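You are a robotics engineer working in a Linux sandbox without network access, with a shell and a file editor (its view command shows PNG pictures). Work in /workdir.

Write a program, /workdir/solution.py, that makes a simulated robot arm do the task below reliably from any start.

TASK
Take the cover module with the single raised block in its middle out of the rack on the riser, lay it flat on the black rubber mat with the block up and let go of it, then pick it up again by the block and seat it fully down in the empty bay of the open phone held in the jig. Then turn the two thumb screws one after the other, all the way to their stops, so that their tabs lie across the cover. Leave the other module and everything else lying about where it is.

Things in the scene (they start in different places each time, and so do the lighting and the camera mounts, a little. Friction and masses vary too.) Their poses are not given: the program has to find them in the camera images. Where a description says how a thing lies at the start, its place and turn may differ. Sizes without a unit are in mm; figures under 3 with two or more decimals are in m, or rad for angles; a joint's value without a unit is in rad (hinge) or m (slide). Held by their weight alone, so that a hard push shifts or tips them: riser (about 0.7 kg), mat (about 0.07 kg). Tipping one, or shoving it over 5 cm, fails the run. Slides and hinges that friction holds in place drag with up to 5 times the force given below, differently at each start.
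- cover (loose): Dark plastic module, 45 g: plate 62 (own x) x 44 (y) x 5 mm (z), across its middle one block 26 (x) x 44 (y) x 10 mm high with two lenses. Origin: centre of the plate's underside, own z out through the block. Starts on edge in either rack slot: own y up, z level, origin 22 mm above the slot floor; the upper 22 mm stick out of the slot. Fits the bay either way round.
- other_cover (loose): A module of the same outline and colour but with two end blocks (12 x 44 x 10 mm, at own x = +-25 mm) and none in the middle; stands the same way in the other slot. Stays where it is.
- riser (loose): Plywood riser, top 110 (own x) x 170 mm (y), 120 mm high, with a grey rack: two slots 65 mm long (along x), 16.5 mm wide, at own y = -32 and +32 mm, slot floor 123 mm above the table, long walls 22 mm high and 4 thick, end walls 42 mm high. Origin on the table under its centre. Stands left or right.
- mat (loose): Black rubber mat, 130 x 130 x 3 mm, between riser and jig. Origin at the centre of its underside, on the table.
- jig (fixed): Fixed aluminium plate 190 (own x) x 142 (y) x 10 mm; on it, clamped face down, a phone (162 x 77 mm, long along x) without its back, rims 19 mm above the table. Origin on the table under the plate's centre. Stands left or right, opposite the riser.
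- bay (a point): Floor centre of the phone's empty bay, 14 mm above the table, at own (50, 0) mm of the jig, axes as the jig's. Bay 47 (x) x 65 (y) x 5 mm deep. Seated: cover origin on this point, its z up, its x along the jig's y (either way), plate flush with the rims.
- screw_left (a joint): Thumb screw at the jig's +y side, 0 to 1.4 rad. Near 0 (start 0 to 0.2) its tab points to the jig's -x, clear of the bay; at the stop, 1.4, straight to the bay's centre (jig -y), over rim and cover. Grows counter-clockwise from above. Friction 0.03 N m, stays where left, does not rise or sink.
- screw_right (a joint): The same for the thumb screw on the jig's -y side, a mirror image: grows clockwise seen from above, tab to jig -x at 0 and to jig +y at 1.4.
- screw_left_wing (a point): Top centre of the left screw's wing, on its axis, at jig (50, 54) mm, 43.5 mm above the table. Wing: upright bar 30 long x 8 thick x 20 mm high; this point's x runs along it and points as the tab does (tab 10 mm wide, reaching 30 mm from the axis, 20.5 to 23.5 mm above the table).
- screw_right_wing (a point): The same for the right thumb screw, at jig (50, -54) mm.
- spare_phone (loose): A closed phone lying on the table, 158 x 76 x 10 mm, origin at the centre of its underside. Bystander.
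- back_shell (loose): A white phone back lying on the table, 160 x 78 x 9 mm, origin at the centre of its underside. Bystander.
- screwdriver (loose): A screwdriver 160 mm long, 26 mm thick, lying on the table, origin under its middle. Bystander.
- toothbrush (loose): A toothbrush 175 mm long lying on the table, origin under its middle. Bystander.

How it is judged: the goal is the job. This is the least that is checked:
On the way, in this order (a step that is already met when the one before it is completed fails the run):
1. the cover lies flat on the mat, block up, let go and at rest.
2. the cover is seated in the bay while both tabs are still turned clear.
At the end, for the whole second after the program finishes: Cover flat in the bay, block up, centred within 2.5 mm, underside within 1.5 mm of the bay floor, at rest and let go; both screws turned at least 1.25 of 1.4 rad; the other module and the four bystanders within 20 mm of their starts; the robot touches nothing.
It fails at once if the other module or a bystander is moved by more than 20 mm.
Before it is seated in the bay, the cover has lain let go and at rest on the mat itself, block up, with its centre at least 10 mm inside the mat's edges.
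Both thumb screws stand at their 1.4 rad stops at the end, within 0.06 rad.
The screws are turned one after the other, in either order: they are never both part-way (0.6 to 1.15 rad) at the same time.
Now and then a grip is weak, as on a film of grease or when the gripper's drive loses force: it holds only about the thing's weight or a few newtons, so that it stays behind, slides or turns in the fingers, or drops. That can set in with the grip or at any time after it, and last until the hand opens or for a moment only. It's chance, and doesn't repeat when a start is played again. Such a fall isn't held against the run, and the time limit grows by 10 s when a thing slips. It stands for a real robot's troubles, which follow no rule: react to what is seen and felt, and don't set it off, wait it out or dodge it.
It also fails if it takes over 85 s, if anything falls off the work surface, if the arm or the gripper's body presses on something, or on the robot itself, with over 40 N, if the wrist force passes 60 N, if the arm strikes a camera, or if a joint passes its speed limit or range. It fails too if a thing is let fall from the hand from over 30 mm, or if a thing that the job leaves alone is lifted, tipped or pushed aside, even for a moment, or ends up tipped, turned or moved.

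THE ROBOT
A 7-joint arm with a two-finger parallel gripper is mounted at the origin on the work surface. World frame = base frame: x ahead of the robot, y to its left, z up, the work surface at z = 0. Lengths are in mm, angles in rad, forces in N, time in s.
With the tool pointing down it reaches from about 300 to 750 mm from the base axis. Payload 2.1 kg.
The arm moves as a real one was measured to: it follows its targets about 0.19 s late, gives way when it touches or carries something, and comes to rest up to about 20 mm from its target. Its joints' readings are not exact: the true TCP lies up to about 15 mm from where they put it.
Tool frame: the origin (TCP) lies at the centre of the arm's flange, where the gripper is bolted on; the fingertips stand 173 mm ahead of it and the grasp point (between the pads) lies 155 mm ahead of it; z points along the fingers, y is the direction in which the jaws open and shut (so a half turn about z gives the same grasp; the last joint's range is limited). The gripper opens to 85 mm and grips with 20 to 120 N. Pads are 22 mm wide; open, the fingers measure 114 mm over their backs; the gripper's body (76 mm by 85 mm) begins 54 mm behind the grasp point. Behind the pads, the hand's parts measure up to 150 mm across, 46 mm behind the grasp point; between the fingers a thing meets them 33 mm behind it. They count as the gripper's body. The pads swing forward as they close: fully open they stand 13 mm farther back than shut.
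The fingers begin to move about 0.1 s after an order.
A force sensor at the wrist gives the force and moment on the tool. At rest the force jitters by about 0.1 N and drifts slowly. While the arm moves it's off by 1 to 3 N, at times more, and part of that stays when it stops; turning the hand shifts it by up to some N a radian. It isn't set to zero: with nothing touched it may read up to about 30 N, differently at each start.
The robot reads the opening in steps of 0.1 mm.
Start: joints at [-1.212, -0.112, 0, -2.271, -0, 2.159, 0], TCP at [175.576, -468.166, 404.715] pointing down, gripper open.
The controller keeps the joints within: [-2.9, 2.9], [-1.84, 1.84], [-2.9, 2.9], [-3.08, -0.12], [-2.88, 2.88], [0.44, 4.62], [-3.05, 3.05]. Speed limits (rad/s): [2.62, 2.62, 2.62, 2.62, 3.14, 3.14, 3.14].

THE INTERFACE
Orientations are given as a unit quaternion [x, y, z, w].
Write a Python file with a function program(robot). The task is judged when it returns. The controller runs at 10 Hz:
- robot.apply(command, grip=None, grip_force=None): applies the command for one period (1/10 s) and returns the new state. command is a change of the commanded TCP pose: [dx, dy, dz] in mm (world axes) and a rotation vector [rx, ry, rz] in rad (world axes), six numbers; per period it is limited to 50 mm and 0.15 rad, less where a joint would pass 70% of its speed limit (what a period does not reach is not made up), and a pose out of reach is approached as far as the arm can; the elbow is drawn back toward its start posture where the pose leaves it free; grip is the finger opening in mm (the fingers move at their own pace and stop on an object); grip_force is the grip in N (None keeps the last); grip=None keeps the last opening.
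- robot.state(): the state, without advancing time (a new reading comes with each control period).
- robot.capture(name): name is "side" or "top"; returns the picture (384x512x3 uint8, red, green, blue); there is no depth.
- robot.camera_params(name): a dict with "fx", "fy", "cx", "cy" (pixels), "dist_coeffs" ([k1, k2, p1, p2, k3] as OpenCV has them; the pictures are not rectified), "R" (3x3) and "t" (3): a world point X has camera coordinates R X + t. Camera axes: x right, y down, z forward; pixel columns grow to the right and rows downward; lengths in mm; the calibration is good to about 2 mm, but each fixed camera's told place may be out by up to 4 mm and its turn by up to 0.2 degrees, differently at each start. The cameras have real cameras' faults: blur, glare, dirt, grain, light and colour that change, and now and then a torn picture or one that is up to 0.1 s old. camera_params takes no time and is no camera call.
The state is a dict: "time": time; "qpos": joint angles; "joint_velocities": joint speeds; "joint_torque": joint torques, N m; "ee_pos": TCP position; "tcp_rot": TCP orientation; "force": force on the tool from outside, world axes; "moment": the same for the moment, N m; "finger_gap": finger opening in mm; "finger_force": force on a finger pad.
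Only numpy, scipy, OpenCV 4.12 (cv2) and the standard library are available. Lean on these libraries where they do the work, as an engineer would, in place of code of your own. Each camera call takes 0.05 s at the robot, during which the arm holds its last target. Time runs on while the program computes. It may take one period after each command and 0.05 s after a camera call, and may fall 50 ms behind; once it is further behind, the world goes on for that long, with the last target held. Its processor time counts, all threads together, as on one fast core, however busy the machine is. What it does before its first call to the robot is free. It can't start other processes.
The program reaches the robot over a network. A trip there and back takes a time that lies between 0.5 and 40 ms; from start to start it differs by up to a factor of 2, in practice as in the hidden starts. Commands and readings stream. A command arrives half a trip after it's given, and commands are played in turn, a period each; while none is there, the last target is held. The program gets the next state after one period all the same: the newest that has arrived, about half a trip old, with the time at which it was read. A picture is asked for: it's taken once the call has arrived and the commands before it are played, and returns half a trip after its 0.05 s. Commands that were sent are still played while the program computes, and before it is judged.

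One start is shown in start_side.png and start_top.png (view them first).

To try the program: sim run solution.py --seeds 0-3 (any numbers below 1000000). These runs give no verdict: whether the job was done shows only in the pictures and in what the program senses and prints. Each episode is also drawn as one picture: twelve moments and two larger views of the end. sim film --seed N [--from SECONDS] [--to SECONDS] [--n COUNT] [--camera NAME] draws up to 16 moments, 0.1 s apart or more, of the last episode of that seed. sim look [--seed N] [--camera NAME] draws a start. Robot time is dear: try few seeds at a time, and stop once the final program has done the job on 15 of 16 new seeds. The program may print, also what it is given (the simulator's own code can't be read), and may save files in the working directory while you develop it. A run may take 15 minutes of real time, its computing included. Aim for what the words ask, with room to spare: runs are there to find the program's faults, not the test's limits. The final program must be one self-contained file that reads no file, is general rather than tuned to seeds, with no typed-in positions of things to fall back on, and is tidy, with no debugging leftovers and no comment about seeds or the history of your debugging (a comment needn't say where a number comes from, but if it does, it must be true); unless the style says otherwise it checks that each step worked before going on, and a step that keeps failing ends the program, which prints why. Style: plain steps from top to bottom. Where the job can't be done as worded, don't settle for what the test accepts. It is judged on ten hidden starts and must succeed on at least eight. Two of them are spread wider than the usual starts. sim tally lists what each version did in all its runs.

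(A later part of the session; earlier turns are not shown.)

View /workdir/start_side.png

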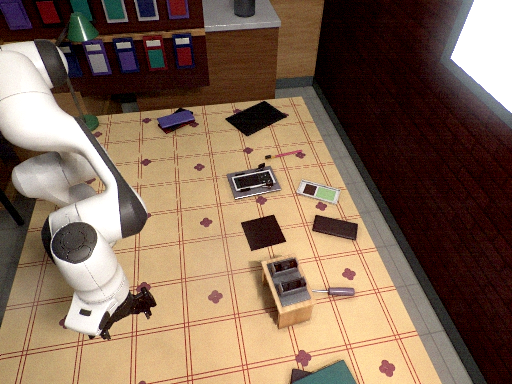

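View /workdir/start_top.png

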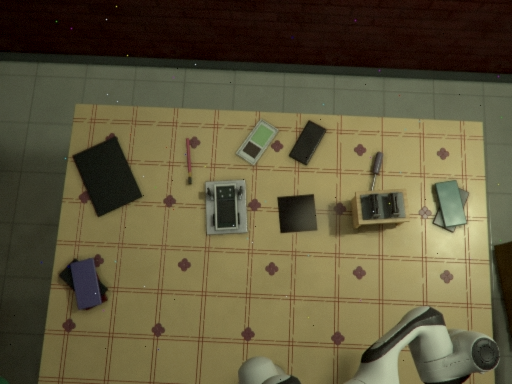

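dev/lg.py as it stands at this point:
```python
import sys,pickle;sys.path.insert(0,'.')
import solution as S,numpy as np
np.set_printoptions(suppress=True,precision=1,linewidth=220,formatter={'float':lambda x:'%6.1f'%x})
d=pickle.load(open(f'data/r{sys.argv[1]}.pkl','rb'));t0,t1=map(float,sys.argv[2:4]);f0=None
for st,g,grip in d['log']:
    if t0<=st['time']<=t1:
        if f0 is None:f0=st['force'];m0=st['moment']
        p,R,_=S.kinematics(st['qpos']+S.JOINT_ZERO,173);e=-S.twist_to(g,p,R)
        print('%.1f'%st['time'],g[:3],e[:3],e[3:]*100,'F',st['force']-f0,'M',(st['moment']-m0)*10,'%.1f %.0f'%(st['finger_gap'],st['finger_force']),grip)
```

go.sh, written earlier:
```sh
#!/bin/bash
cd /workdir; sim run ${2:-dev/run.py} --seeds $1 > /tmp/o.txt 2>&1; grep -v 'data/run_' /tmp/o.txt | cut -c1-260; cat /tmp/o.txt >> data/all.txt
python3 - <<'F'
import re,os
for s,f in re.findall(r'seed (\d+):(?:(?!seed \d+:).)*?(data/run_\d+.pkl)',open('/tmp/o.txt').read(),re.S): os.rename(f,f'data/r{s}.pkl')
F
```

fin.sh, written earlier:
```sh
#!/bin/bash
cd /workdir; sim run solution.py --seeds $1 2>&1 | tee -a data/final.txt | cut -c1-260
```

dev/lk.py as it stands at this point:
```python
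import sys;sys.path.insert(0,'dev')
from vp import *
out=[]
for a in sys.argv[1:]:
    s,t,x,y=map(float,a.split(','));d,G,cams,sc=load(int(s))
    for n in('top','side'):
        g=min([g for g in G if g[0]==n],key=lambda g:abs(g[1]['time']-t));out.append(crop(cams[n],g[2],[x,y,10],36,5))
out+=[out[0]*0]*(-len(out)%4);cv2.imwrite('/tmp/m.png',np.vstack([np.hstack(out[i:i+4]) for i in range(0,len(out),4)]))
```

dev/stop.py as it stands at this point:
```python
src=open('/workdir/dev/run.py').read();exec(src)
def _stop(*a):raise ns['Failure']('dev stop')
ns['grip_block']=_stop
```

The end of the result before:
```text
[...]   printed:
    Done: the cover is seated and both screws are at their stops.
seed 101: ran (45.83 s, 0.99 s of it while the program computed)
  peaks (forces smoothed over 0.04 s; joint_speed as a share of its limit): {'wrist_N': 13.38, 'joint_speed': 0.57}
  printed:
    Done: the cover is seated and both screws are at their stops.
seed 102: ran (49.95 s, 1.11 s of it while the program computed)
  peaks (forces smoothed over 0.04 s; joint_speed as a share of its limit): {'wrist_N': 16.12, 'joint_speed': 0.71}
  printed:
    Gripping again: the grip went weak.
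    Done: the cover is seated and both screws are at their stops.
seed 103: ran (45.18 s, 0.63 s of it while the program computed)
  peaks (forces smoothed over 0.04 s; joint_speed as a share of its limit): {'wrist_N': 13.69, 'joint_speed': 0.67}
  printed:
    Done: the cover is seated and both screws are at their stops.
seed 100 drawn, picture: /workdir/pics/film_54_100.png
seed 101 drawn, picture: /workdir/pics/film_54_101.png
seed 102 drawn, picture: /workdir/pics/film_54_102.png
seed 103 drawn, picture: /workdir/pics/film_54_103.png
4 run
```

```bash
cd /workdir && cat > dev/ends.py <<'F'
import sys,glob,cv2,numpy as np,os
T=[]
for s in sys.argv[1:]:
    f=max(glob.glob(f'pics/film_*_{s}.png'),key=os.path.getmtime);im=cv2.imread(f)[675:,:600][110:370,110:490]
    im=((im/np.percentile(im,99)).clip(0,1)**.7*255).astype(np.uint8);im=cv2.resize(im,None,fx=2.4,fy=2.4,interpolation=cv2.INTER_CUBIC);cv2.putText(im,s,(8,26),0,.9,(0,255,255),2);T.append(im)
T+=[T[0]*0]*(len(T)%2)
cv2.imwrite('/tmp/m.png',np.vstack([np.hstack(T[i:i+2]) for i in range(0,len(T),2)]))
F
python3 dev/ends.py 100 101 102 103; sim tally | tail -3
```

View /tmp/m.png

```text
version 12, dev/poses.py: 3 runs, on seeds 9-11; peak wrist force 11 N, highest fall 5 mm, largest shift of a thing to be left alone 0 mm
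version 13, dev/off.py: 2 runs, on seeds 22; peak wrist force 15 N, highest fall 0 mm, largest shift of a thing to be left alone 0 mm
version 14, solution.py as it stands: 4 runs, on seeds 100-103; peak wrist force 16 N, highest fall 0 mm, largest shift of a thing to be left alone 0 mm
```

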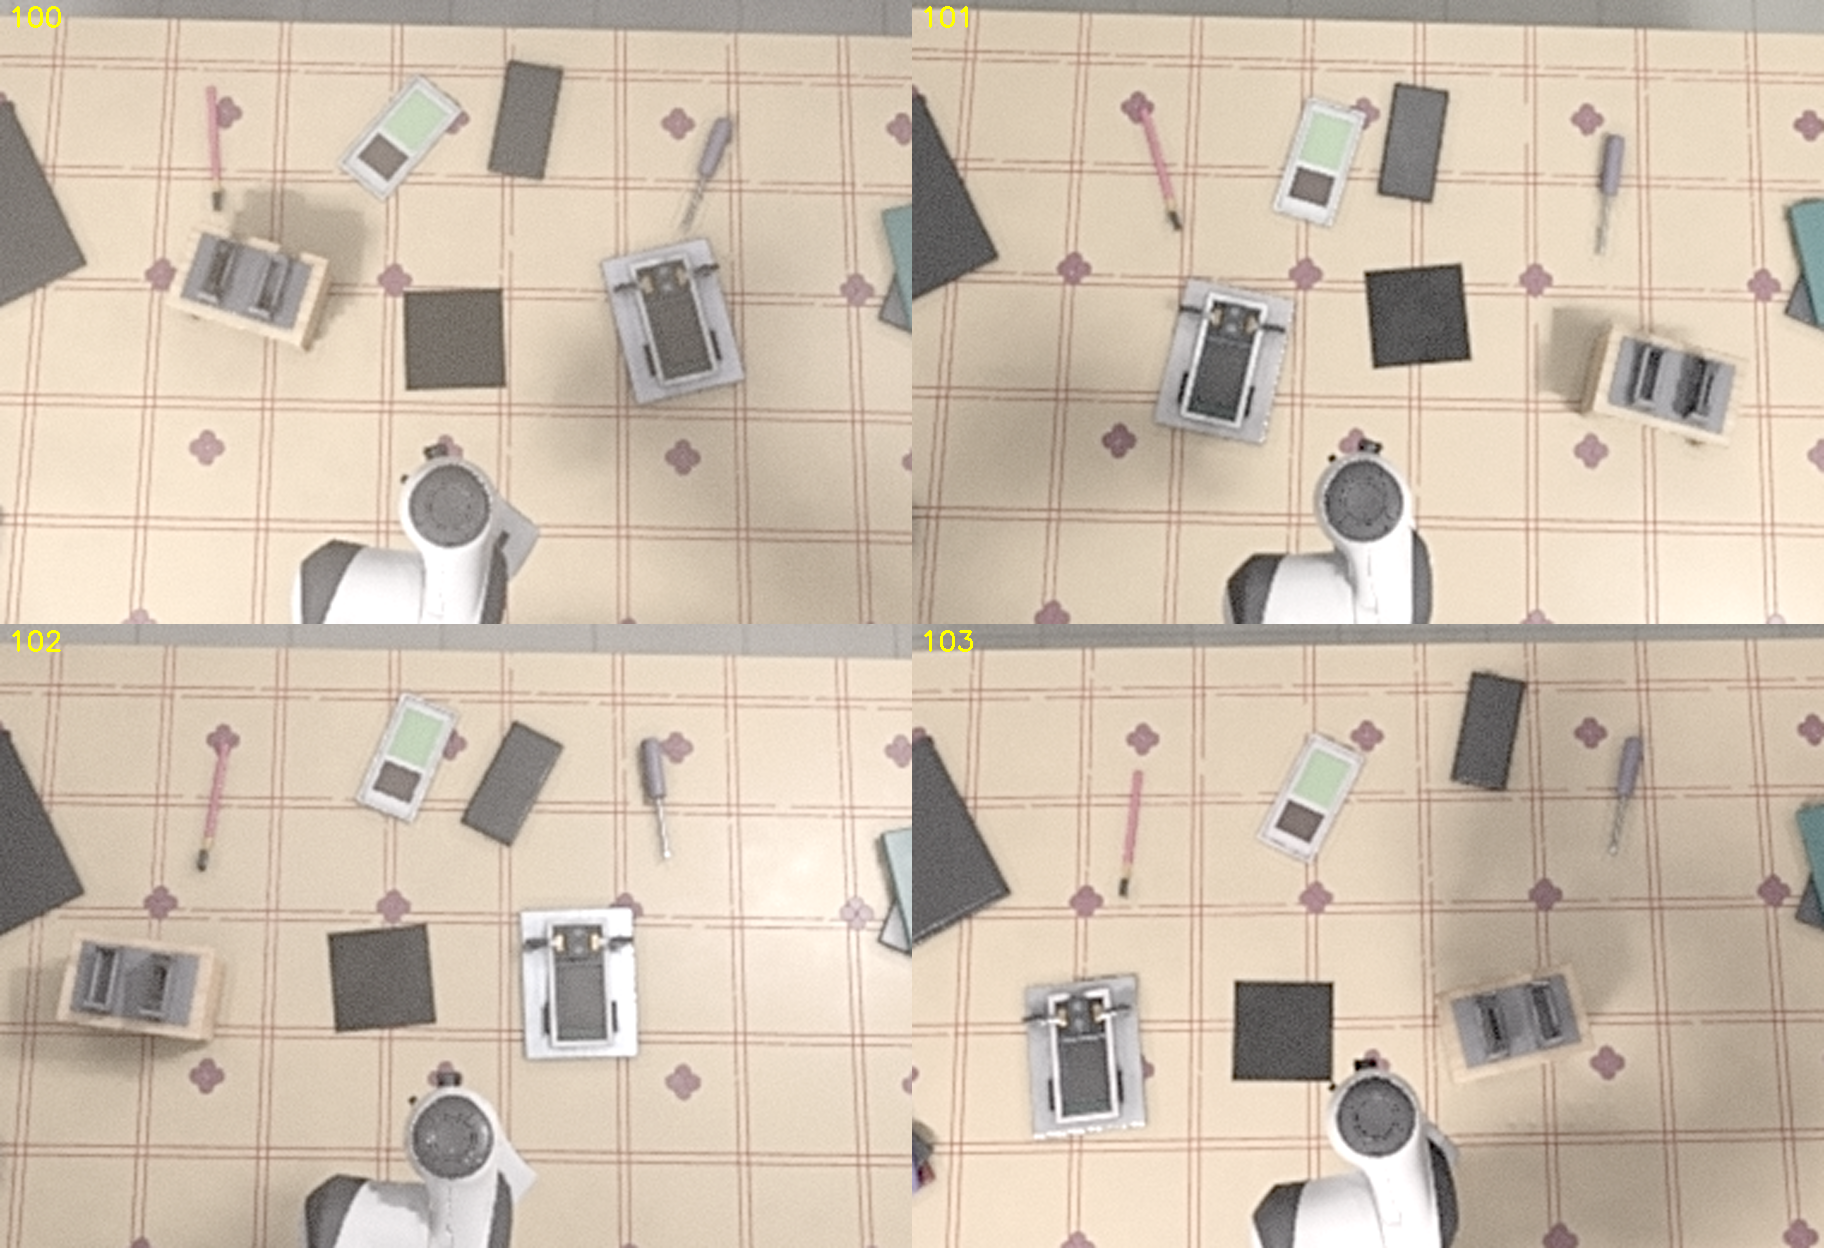

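```bash
cd /workdir && dev/fin.sh 104-109 | grep -v drawn; python3 dev/ends.py 104 105 106 107 108 109; sim tally | tail -1
```

View /tmp/m.png

```text
seed 104: ran (56.01 s, 0.68 s of it while the program computed)
  peaks (forces smoothed over 0.04 s; joint_speed as a share of its limit): {'wrist_N': 15.32, 'joint_speed': 0.7}
  printed:
    Trying again: the grip went weak.
    Trying again: the grip went weak.
    Done: the cover is seated and both screws are at their stops.
seed 105: ran (46.66 s, 1.32 s of it while the program computed)
  peaks (forces smoothed over 0.04 s; joint_speed as a share of its limit): {'wrist_N': 13.91, 'joint_speed': 0.7}
  printed:
    Done: the cover is seated and both screws are at their stops.
seed 106: ran (20.97 s, 0.74 s of it while the program computed)
  peaks (forces smoothed over 0.04 s; joint_speed as a share of its limit): {'wrist_N': 14.71, 'joint_speed': 0.54}
  printed:
    Trying again: a finger met something on the way into the rack.
    Trying again: a finger met something on the way into the rack.
    Trying again: a finger met something on the way into the rack.
    Trying again: a finger met something on the way into the rack.
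    Trying again: a finger met something on the way into the rack.
    Stopped: the cover does not come out of the rack.
seed 107: ran (46.03 s, 0.89 s of it while the program computed)
  peaks (forces smoothed over 0.04 s; joint_speed as a share of its limit): {'wrist_N': 14.89, 'joint_speed': 0.7}
  printed:
    Done: the cover is seated and both screws are at their stops.
seed 108: ran (46.29 s, 0.85 s of it while the program computed)
  peaks (forces smoothed over 0.04 s; joint_speed as a share of its limit): {'wrist_N': 15.31, 'joint_speed': 0.7}
  printed:
    Done: the cover is seated and both screws are at their stops.
seed 109: ran (45.74 s, 1.01 s of it while the program computed)
  peaks (forces smoothed over 0.04 s; joint_speed as a share of its limit): {'wrist_N': 11.09, 'joint_speed': 0.54}
  printed:
    Done: the cover is seated and both screws are at their stops.
6 run
version 14, solution.py as it stands: 10 runs, on seeds 100-109; peak wrist force 16 N, highest fall 0 mm, largest shift of a thing to be left alone 26 mm
```

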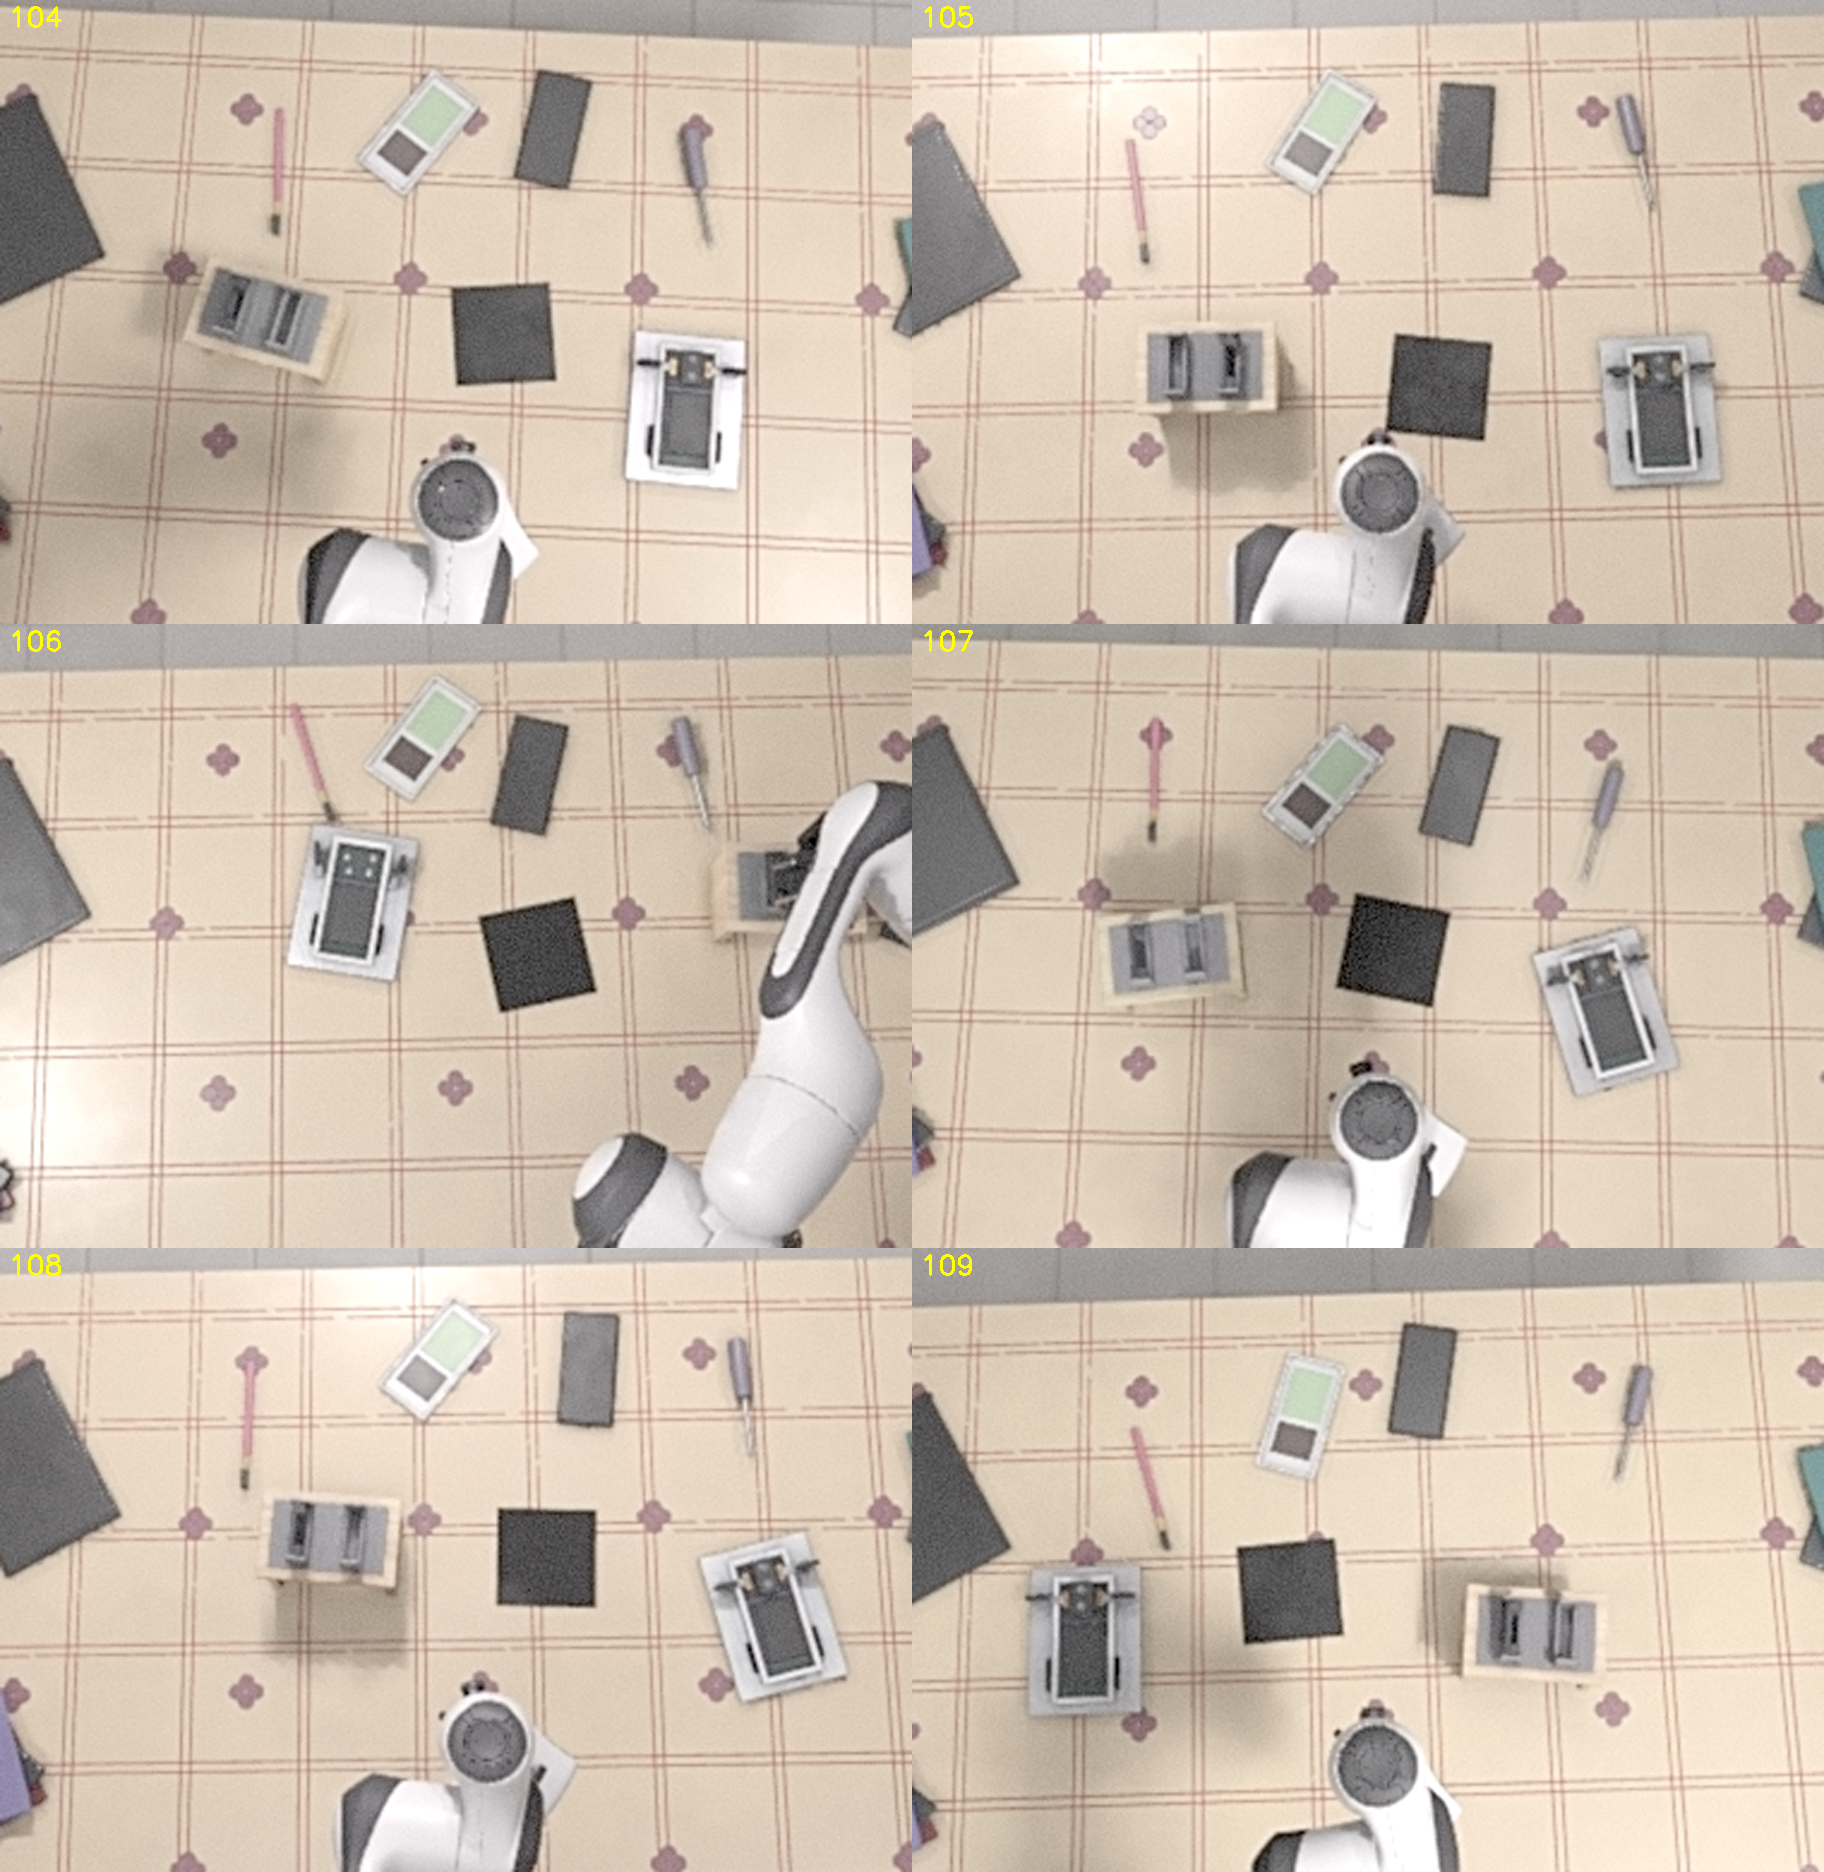

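```bash
cd /workdir && sim film --seed 106 --from 6 --to 11 --n 12 --camera side | tail -1; cat > dev/short.py <<'F'
exec(open('/workdir/dev/run.py').read())
_ap=Proxy.apply
def ap(s,c,grip=None,grip_force=None):
    if s.r.state()['time']>12:raise ns['Failure']('cut')
    return _ap(s,c,grip,grip_force)
Proxy.apply=ap
F
dev/go.sh 106 dev/short.py; python3 dev/lg.py 106 5 11 | cut -c1-150; python3 - <<'F'
import pickle
print([c for c in pickle.load(open('/workdir/data/r106.pkl','rb'))['calls']])
F
```

```text
picture: /workdir/pics/part_3_106.png
seed 106: ran (13.37 s, 1.35 s of it while the program computed)
  peaks (forces smoothed over 0.04 s; joint_speed as a share of its limit): {'wrist_N': 13.65, 'joint_speed': 0.54}
  printed:
    9.1 Trying again: a finger met something on the way into the rack.
    11.6 Trying again: a finger met something on the way into the rack.
    12.1 take_from_rack raised Failure('cut')
    12.1 Stopped: cut.
seed 106 drawn, picture: /workdir/pics/film_61_106.png
1 run
5.0 [ 420.0  120.0  240.0] [   0.2    0.9   -0.5] [   0.1    0.0   -0.1] F [   0.0    0.0    0.0] M [   0.0    0.0    0.0] 41.0 0 41.0
5.1 [ 420.0  120.0  240.0] [   0.7   -0.5   -0.1] [   0.0   -0.0   -0.4] F [   0.2   -0.5   -0.4] M [  -0.1   -0.1    0.0] 41.0 0 41.0
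5.2 [ 420.0  120.0  240.0] [   1.1   -0.9    0.1] [  -0.1   -0.0   -0.3] F [  -0.1   -0.2   -0.4] M [  -0.1   -0.1    0.1] 41.0 0 41.0
5.8 [ 422.0  114.1  239.6] [  -1.1    6.1    0.9] [  -1.7   -0.3    0.1] F [  -0.8    0.2   -0.1] M [  -0.0    0.1   -0.1] 41.0 0 32.5
5.9 [ 426.1  102.3  238.7] [  -4.0   16.2    0.4] [  -3.6   -0.1    0.1] F [  -1.5    1.4   -0.3] M [   0.5    0.4   -0.4] 32.6 0 32.5
6.0 [ 432.1   84.7  237.4] [  -6.2   26.7   -0.5] [  -5.9    0.3   -0.1] F [   0.0    1.0   -1.8] M [   0.3    0.2   -0.3] 32.5 0 32.5
6.1 [ 440.2   61.1  235.7] [  -8.2   38.0   -0.7] [  -8.7    0.7   -0.2] F [  -1.2    0.3   -1.0] M [  -0.0    0.0   -0.2] 32.5 0 32.5
6.2 [ 450.3   31.7  233.6] [ -10.6   50.7   -0.3] [ -11.6    1.0   -0.1] F [   0.3    0.6   -0.0] M [  -0.1    0.0   -0.3] 32.5 0 32.5
6.3 [ 460.4    2.3  231.4] [ -11.3   57.2    0.1] [ -12.9    1.2    0.0] F [  -0.6    0.3    0.0] M [  -0.5   -0.1   -0.3] 32.5 0 32.5
6.4 [ 470.5  -27.1  229.3] [ -11.1   56.9    1.2] [ -13.1    1.4   -0.1] F [   0.3   -0.6    0.4] M [  -1.7   -0.3   -0.1] 32.5 0 32.5
6.5 [ 480.6  -56.6  227.1] [ -11.5   53.6    2.8] [ -12.8    1.5   -0.2] F [  -0.8    0.1    0.6] M [  -3.1   -0.4   -0.1] 32.5 0 32.5
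6.6 [ 490.7  -86.0  225.0] [ -13.3   51.0    4.3] [ -12.5    1.3   -0.2] F [   0.2    0.4    0.7] M [  -4.1   -0.3   -0.1] 32.5 0 32.5
6.7 [ 500.8 -115.4  222.8] [ -16.6   50.5    5.1] [ -12.2    0.9   -0.1] F [  -0.2   -1.6   -0.6] M [  -4.9   -0.7    0.0] 32.5 0 32.5
6.8 [ 510.9 -144.8  220.7] [ -23.0   51.8    5.8] [ -11.9    0.3    0.1] F [   0.8    0.6    0.7] M [  -5.5    0.3   -0.4] 32.5 0 32.5
6.9 [ 521.0 -174.3  218.5] [ -27.7   54.8    7.7] [ -11.6   -0.2   -0.0] F [  -1.6    1.2    1.1] M [  -6.4    0.9   -0.4] 32.5 0 32.5
7.0 [ 531.1 -203.7  216.4] [ -26.5   58.0   10.2] [ -11.6   -0.9   -0.1] F [   0.1   -0.1    0.2] M [  -6.8    0.7   -0.4] 32.5 0 32.5
7.1 [ 541.3 -233.1  214.2] [ -22.1   58.6   11.0] [ -12.3   -2.4   -0.3] F [  -0.3   -0.2    0.5] M [  -7.7   -0.3   -0.3] 32.5 0 32.5
7.2 [ 551.4 -262.5  212.1] [ -23.7   57.8    9.9] [ -13.1   -1.6   -0.7] F [  -1.4   -0.7   -0.1] M [  -8.7    0.5   -0.3] 32.5 0 32.5
7.3 [ 561.5 -292.0  209.9] [ -26.2   57.5   10.0] [ -13.6   -0.6   -1.0] F [  -1.7   -0.4   -0.1] M [  -9.6    0.4   -0.4] 32.5 0 32.5
7.4 [ 571.6 -321.4  207.8] [ -27.3   58.0   11.2] [ -13.9   -0.2   -1.1] F [   2.6    0.3    4.4] M [ -10.6    0.0   -0.5] 32.5 0 32.5
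7.5 [ 579.7 -344.9  201.1] [ -30.0   55.7   13.5] [ -12.1    1.1   -1.3] F [   3.1   -0.1    3.6] M [ -11.3    0.1   -0.5] 32.5 0 32.5
7.6 [ 585.7 -362.6  194.8] [ -36.2   51.6    6.2] [  -8.5    3.7   -1.5] F [   0.9    0.3    3.6] M [ -12.3    0.3   -0.4] 32.5 0 32.5
7.7 [ 589.8 -374.4  188.9] [ -41.3   46.2   -9.5] [  -4.0    6.4   -1.5] F [   0.9   -1.2    3.6] M [ -13.4    0.2   -0.3] 32.5 0 32.5
7.8 [ 591.8 -380.2  183.5] [ -42.1   38.7  -26.4] [   0.6    8.4   -1.4] F [  -0.9   -0.0    0.5] M [ -11.4    1.1    0.3] 32.5 1 32.5
7.9 [ 591.8 -380.2  178.5] [ -33.3   32.7  -21.2] [   5.4    7.3   -0.1] F [  -4.0    3.8   -1.7] M [  -7.0    5.6    2.7] 32.5 1 32.5
8.0 [ 591.8 -380.2  178.5] [ -15.1   13.9  -11.3] [   1.8    2.8   -0.2] F [  -0.9    0.8    1.6] M [ -12.4    0.5   -0.2] 32.5 0 32.5
8.1 [ 591.8 -380.2  178.5] [  -7.5    6.4   -1.5] [  -0.6    1.0    0.0] F [   0.3   -0.5    2.3] M [ -14.0    0.4   -0.6] 32.5 0 32.5
8.2 [ 591.8 -380.2  178.5] [  -3.8    7.2    3.2] [  -0.4    0.5   -0.0] F [   0.6    0.8    2.2] M [ -12.9    0.4   -0.6] 32.5 0 32.5
8.3 [ 591.8 -380.2  178.5] [  -1.4    5.5    3.0] [  -0.6    0.1    0.1] F [  -0.2    0.8    1.4] M [ -13.4    0.4   -0.6] 32.5 0 32.5
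8.4 [ 591.8 -380.2  178.5] [  -0.6    1.8    0.9] [  -1.2   -0.0    0.2] F [   0.2   -0.0    0.8] M [ -13.8    0.6   -0.5] 32.5 0 32.5
8.5 [ 591.8 -380.2  178.5] [   0.0    0.2   -0.3] [  -1.1   -0.1    0.2] F [  -0.2   -0.0    1.4] M [ -13.7    0.6   -0.4] 32.5 0 32.5
8.6 [ 591.8 -379.2  175.9] [   0.7   -1.1    2.4] [  -1.1   -0.2    0.1] F [   0.3   -0.8    1.4] M [ -14.1   -0.0   -0.8] 32.5 0 32.5
8.7 [ 591.8 -378.2  173.3] [   0.9   -2.3    4.6] [  -1.1   -0.2    0.0] F [  -0.2    0.0    1.6] M [ -13.4    0.7   -0.4] 32.5 0 32.5
8.8 [ 591.8 -377.2  170.7] [   1.7   -3.8    4.6] [  -1.3   -0.4   -0.1] F [   0.1   -0.4    2.1] M [ -13.6    0.7   -0.5] 32.5 0 32.5
8.9 [ 591.9 -376.2  168.1] [   1.7   -4.1    3.6] [  -1.2   -0.4   -0.1] F [  -0.2    0.1    1.6] M [ -13.5    0.6   -0.5] 32.5 0 32.5
9.0 [ 591.9 -375.2  165.5] [   1.8   -4.4    5.7] [  -1.1   -0.6   -0.1] F [  -0.1    0.0    1.8] M [ -13.4    0.6   -0.5] 32.5 0 32.5
9.1 [ 591.9 -374.2  162.9] [   1.8   -4.9    7.8] [  -1.2   -0.7   -0.1] F [  -1.3   -1.1    6.4] M [  -9.5    2.5    0.7] 32.5 3 32.5
9.2 [ 593.7 -379.2  170.7] [  -0.1    0.8    0.0] [  -1.2   -0.7   -0.2] F [  -0.6   -1.0    6.1] M [  -9.9    0.3   -0.3] 32.5 3 32.5
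9.3 [ 593.7 -379.2  170.7] [  -0.1    1.1    0.7] [  -1.3   -0.6   -0.1] F [  -0.3   -0.1    1.7] M [ -13.5    0.6   -0.6] 32.5 0 32.5
9.4 [ 593.7 -379.2  170.7] [  -0.1    0.9    1.8] [  -1.3   -0.1    0.2] F [  -0.3   -0.2    1.7] M [ -13.3    0.8   -0.4] 32.5 0 32.5
9.5 [ 593.7 -379.2  172.2] [   0.9    0.1    0.5] [  -1.2   -0.0    0.2] F [   0.2   -0.2    1.7] M [ -13.4    0.5   -0.5] 32.5 0 32.5
9.6 [ 593.7 -379.2  175.2] [   1.5   -0.7   -3.2] [  -1.2   -0.1    0.1] F [  -0.3   -0.1    1.3] M [ -13.8    0.5   -0.5] 32.5 0 32.5
9.7 [ 593.7 -379.2  179.7] [   1.3   -0.9   -7.0] [  -1.1   -0.1    0.1] F [  -0.1   -0.4    0.8] M [ -13.7    0.7   -0.4] 32.5 0 32.5
9.8 [ 593.7 -379.2  185.7] [   1.1   -0.9  -10.2] [  -0.9   -0.1    0.1] F [  -0.3    0.8    0.6] M [ -13.7    0.6   -0.4] 32.5 0 32.5
9.9 [ 593.7 -379.2  191.7] [   1.2   -0.8  -11.7] [  -0.9   -0.1    0.1] F [  -0.0   -0.4    0.6] M [ -13.7    0.7   -0.4] 32.5 0 32.5
10.0 [ 593.7 -379.2  196.2] [   1.4   -0.8  -10.7] [  -0.8   -0.1    0.1] F [  -0.2   -0.2    1.6] M [ -13.6    0.6   -0.4] 32.5 0 32.5
10.1 [ 593.7 -379.2  199.2] [   1.6   -0.9   -8.2] [  -0.8   -0.2    0.1] F [   0.7    0.2    1.7] M [ -13.6    0.6   -0.5] 32.5 0 32.5
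10.2 [ 593.7 -379.2  200.7] [   1.6   -1.0   -5.4] [  -0.9   -0.2    0.1] F [   0.3    0.5    1.5] M [ -13.5    0.6   -0.5] 32.5 0 32.5
10.3 [ 592.8 -379.4  201.2] [   2.4   -0.9   -3.2] [  -0.9   -0.2    0.1] F [  -0.1    0.3    1.9] M [ -13.3    0.7   -0.4] 32.5 0 32.5
10.4 [ 591.9 -379.6  196.8] [   3.0   -1.0    1.9] [  -0.9   -0.3    0.1] F [  -0.0   -0.6    1.7] M [ -13.6    0.5   -0.5] 32.5 0 32.5
10.5 [ 591.0 -379.8  192.4] [   2.7   -1.3    5.6] [  -0.8   -0.3    0.0] F [  -0.3   -0.2    2.3] M [ -13.3    0.7   -0.4] 32.5 0 32.5
10.6 [ 590.2 -380.0  187.9] [   3.0   -2.2    6.9] [  -0.8   -0.4   -0.4] F [  -0.3   -0.0    1.8] M [ -13.6    0.7   -0.4] 32.5 0 32.5
10.7 [ 589.3 -380.2  183.5] [   3.2   -2.2    7.0] [  -0.8   -0.3   -0.5] F [  -0.2   -0.4    2.2] M [ -13.6    0.7   -0.5] 32.5 0 32.5
10.8 [ 589.3 -380.2  178.5] [   2.4   -2.2    7.3] [  -0.7   -0.2   -0.4] F [   0.5   -0.5    2.0] M [ -13.5    0.7   -0.5] 32.5 0 32.5
10.9 [ 589.3 -380.2  178.5] [   1.9   -2.1    2.8] [  -0.6   -0.1   -0.4] F [   0.7   -1.3    1.2] M [ -14.2    0.2   -0.7] 32.5 0 32.5
11.0 [ 589.3 -380.2  178.5] [   0.6   -0.8    0.2] [  -0.2    0.3   -0.4] F [  -0.3   -0.4    0.9] M [ -13.8    0.7   -0.4] 32.5 0 32.5
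[(0.6, 'survey', [], (array([ 5.49757009e+02, -1.09150638e+02,  1.90032965e-01]), array([ 6.22081767e+02,  1.27362372e+02, -1.84489212e-01]), array([ 5.91478066e+02, -3.95328136e+02, -1.97757509e-02]))), (5.675, 'take_from_rack', None, None)]
```

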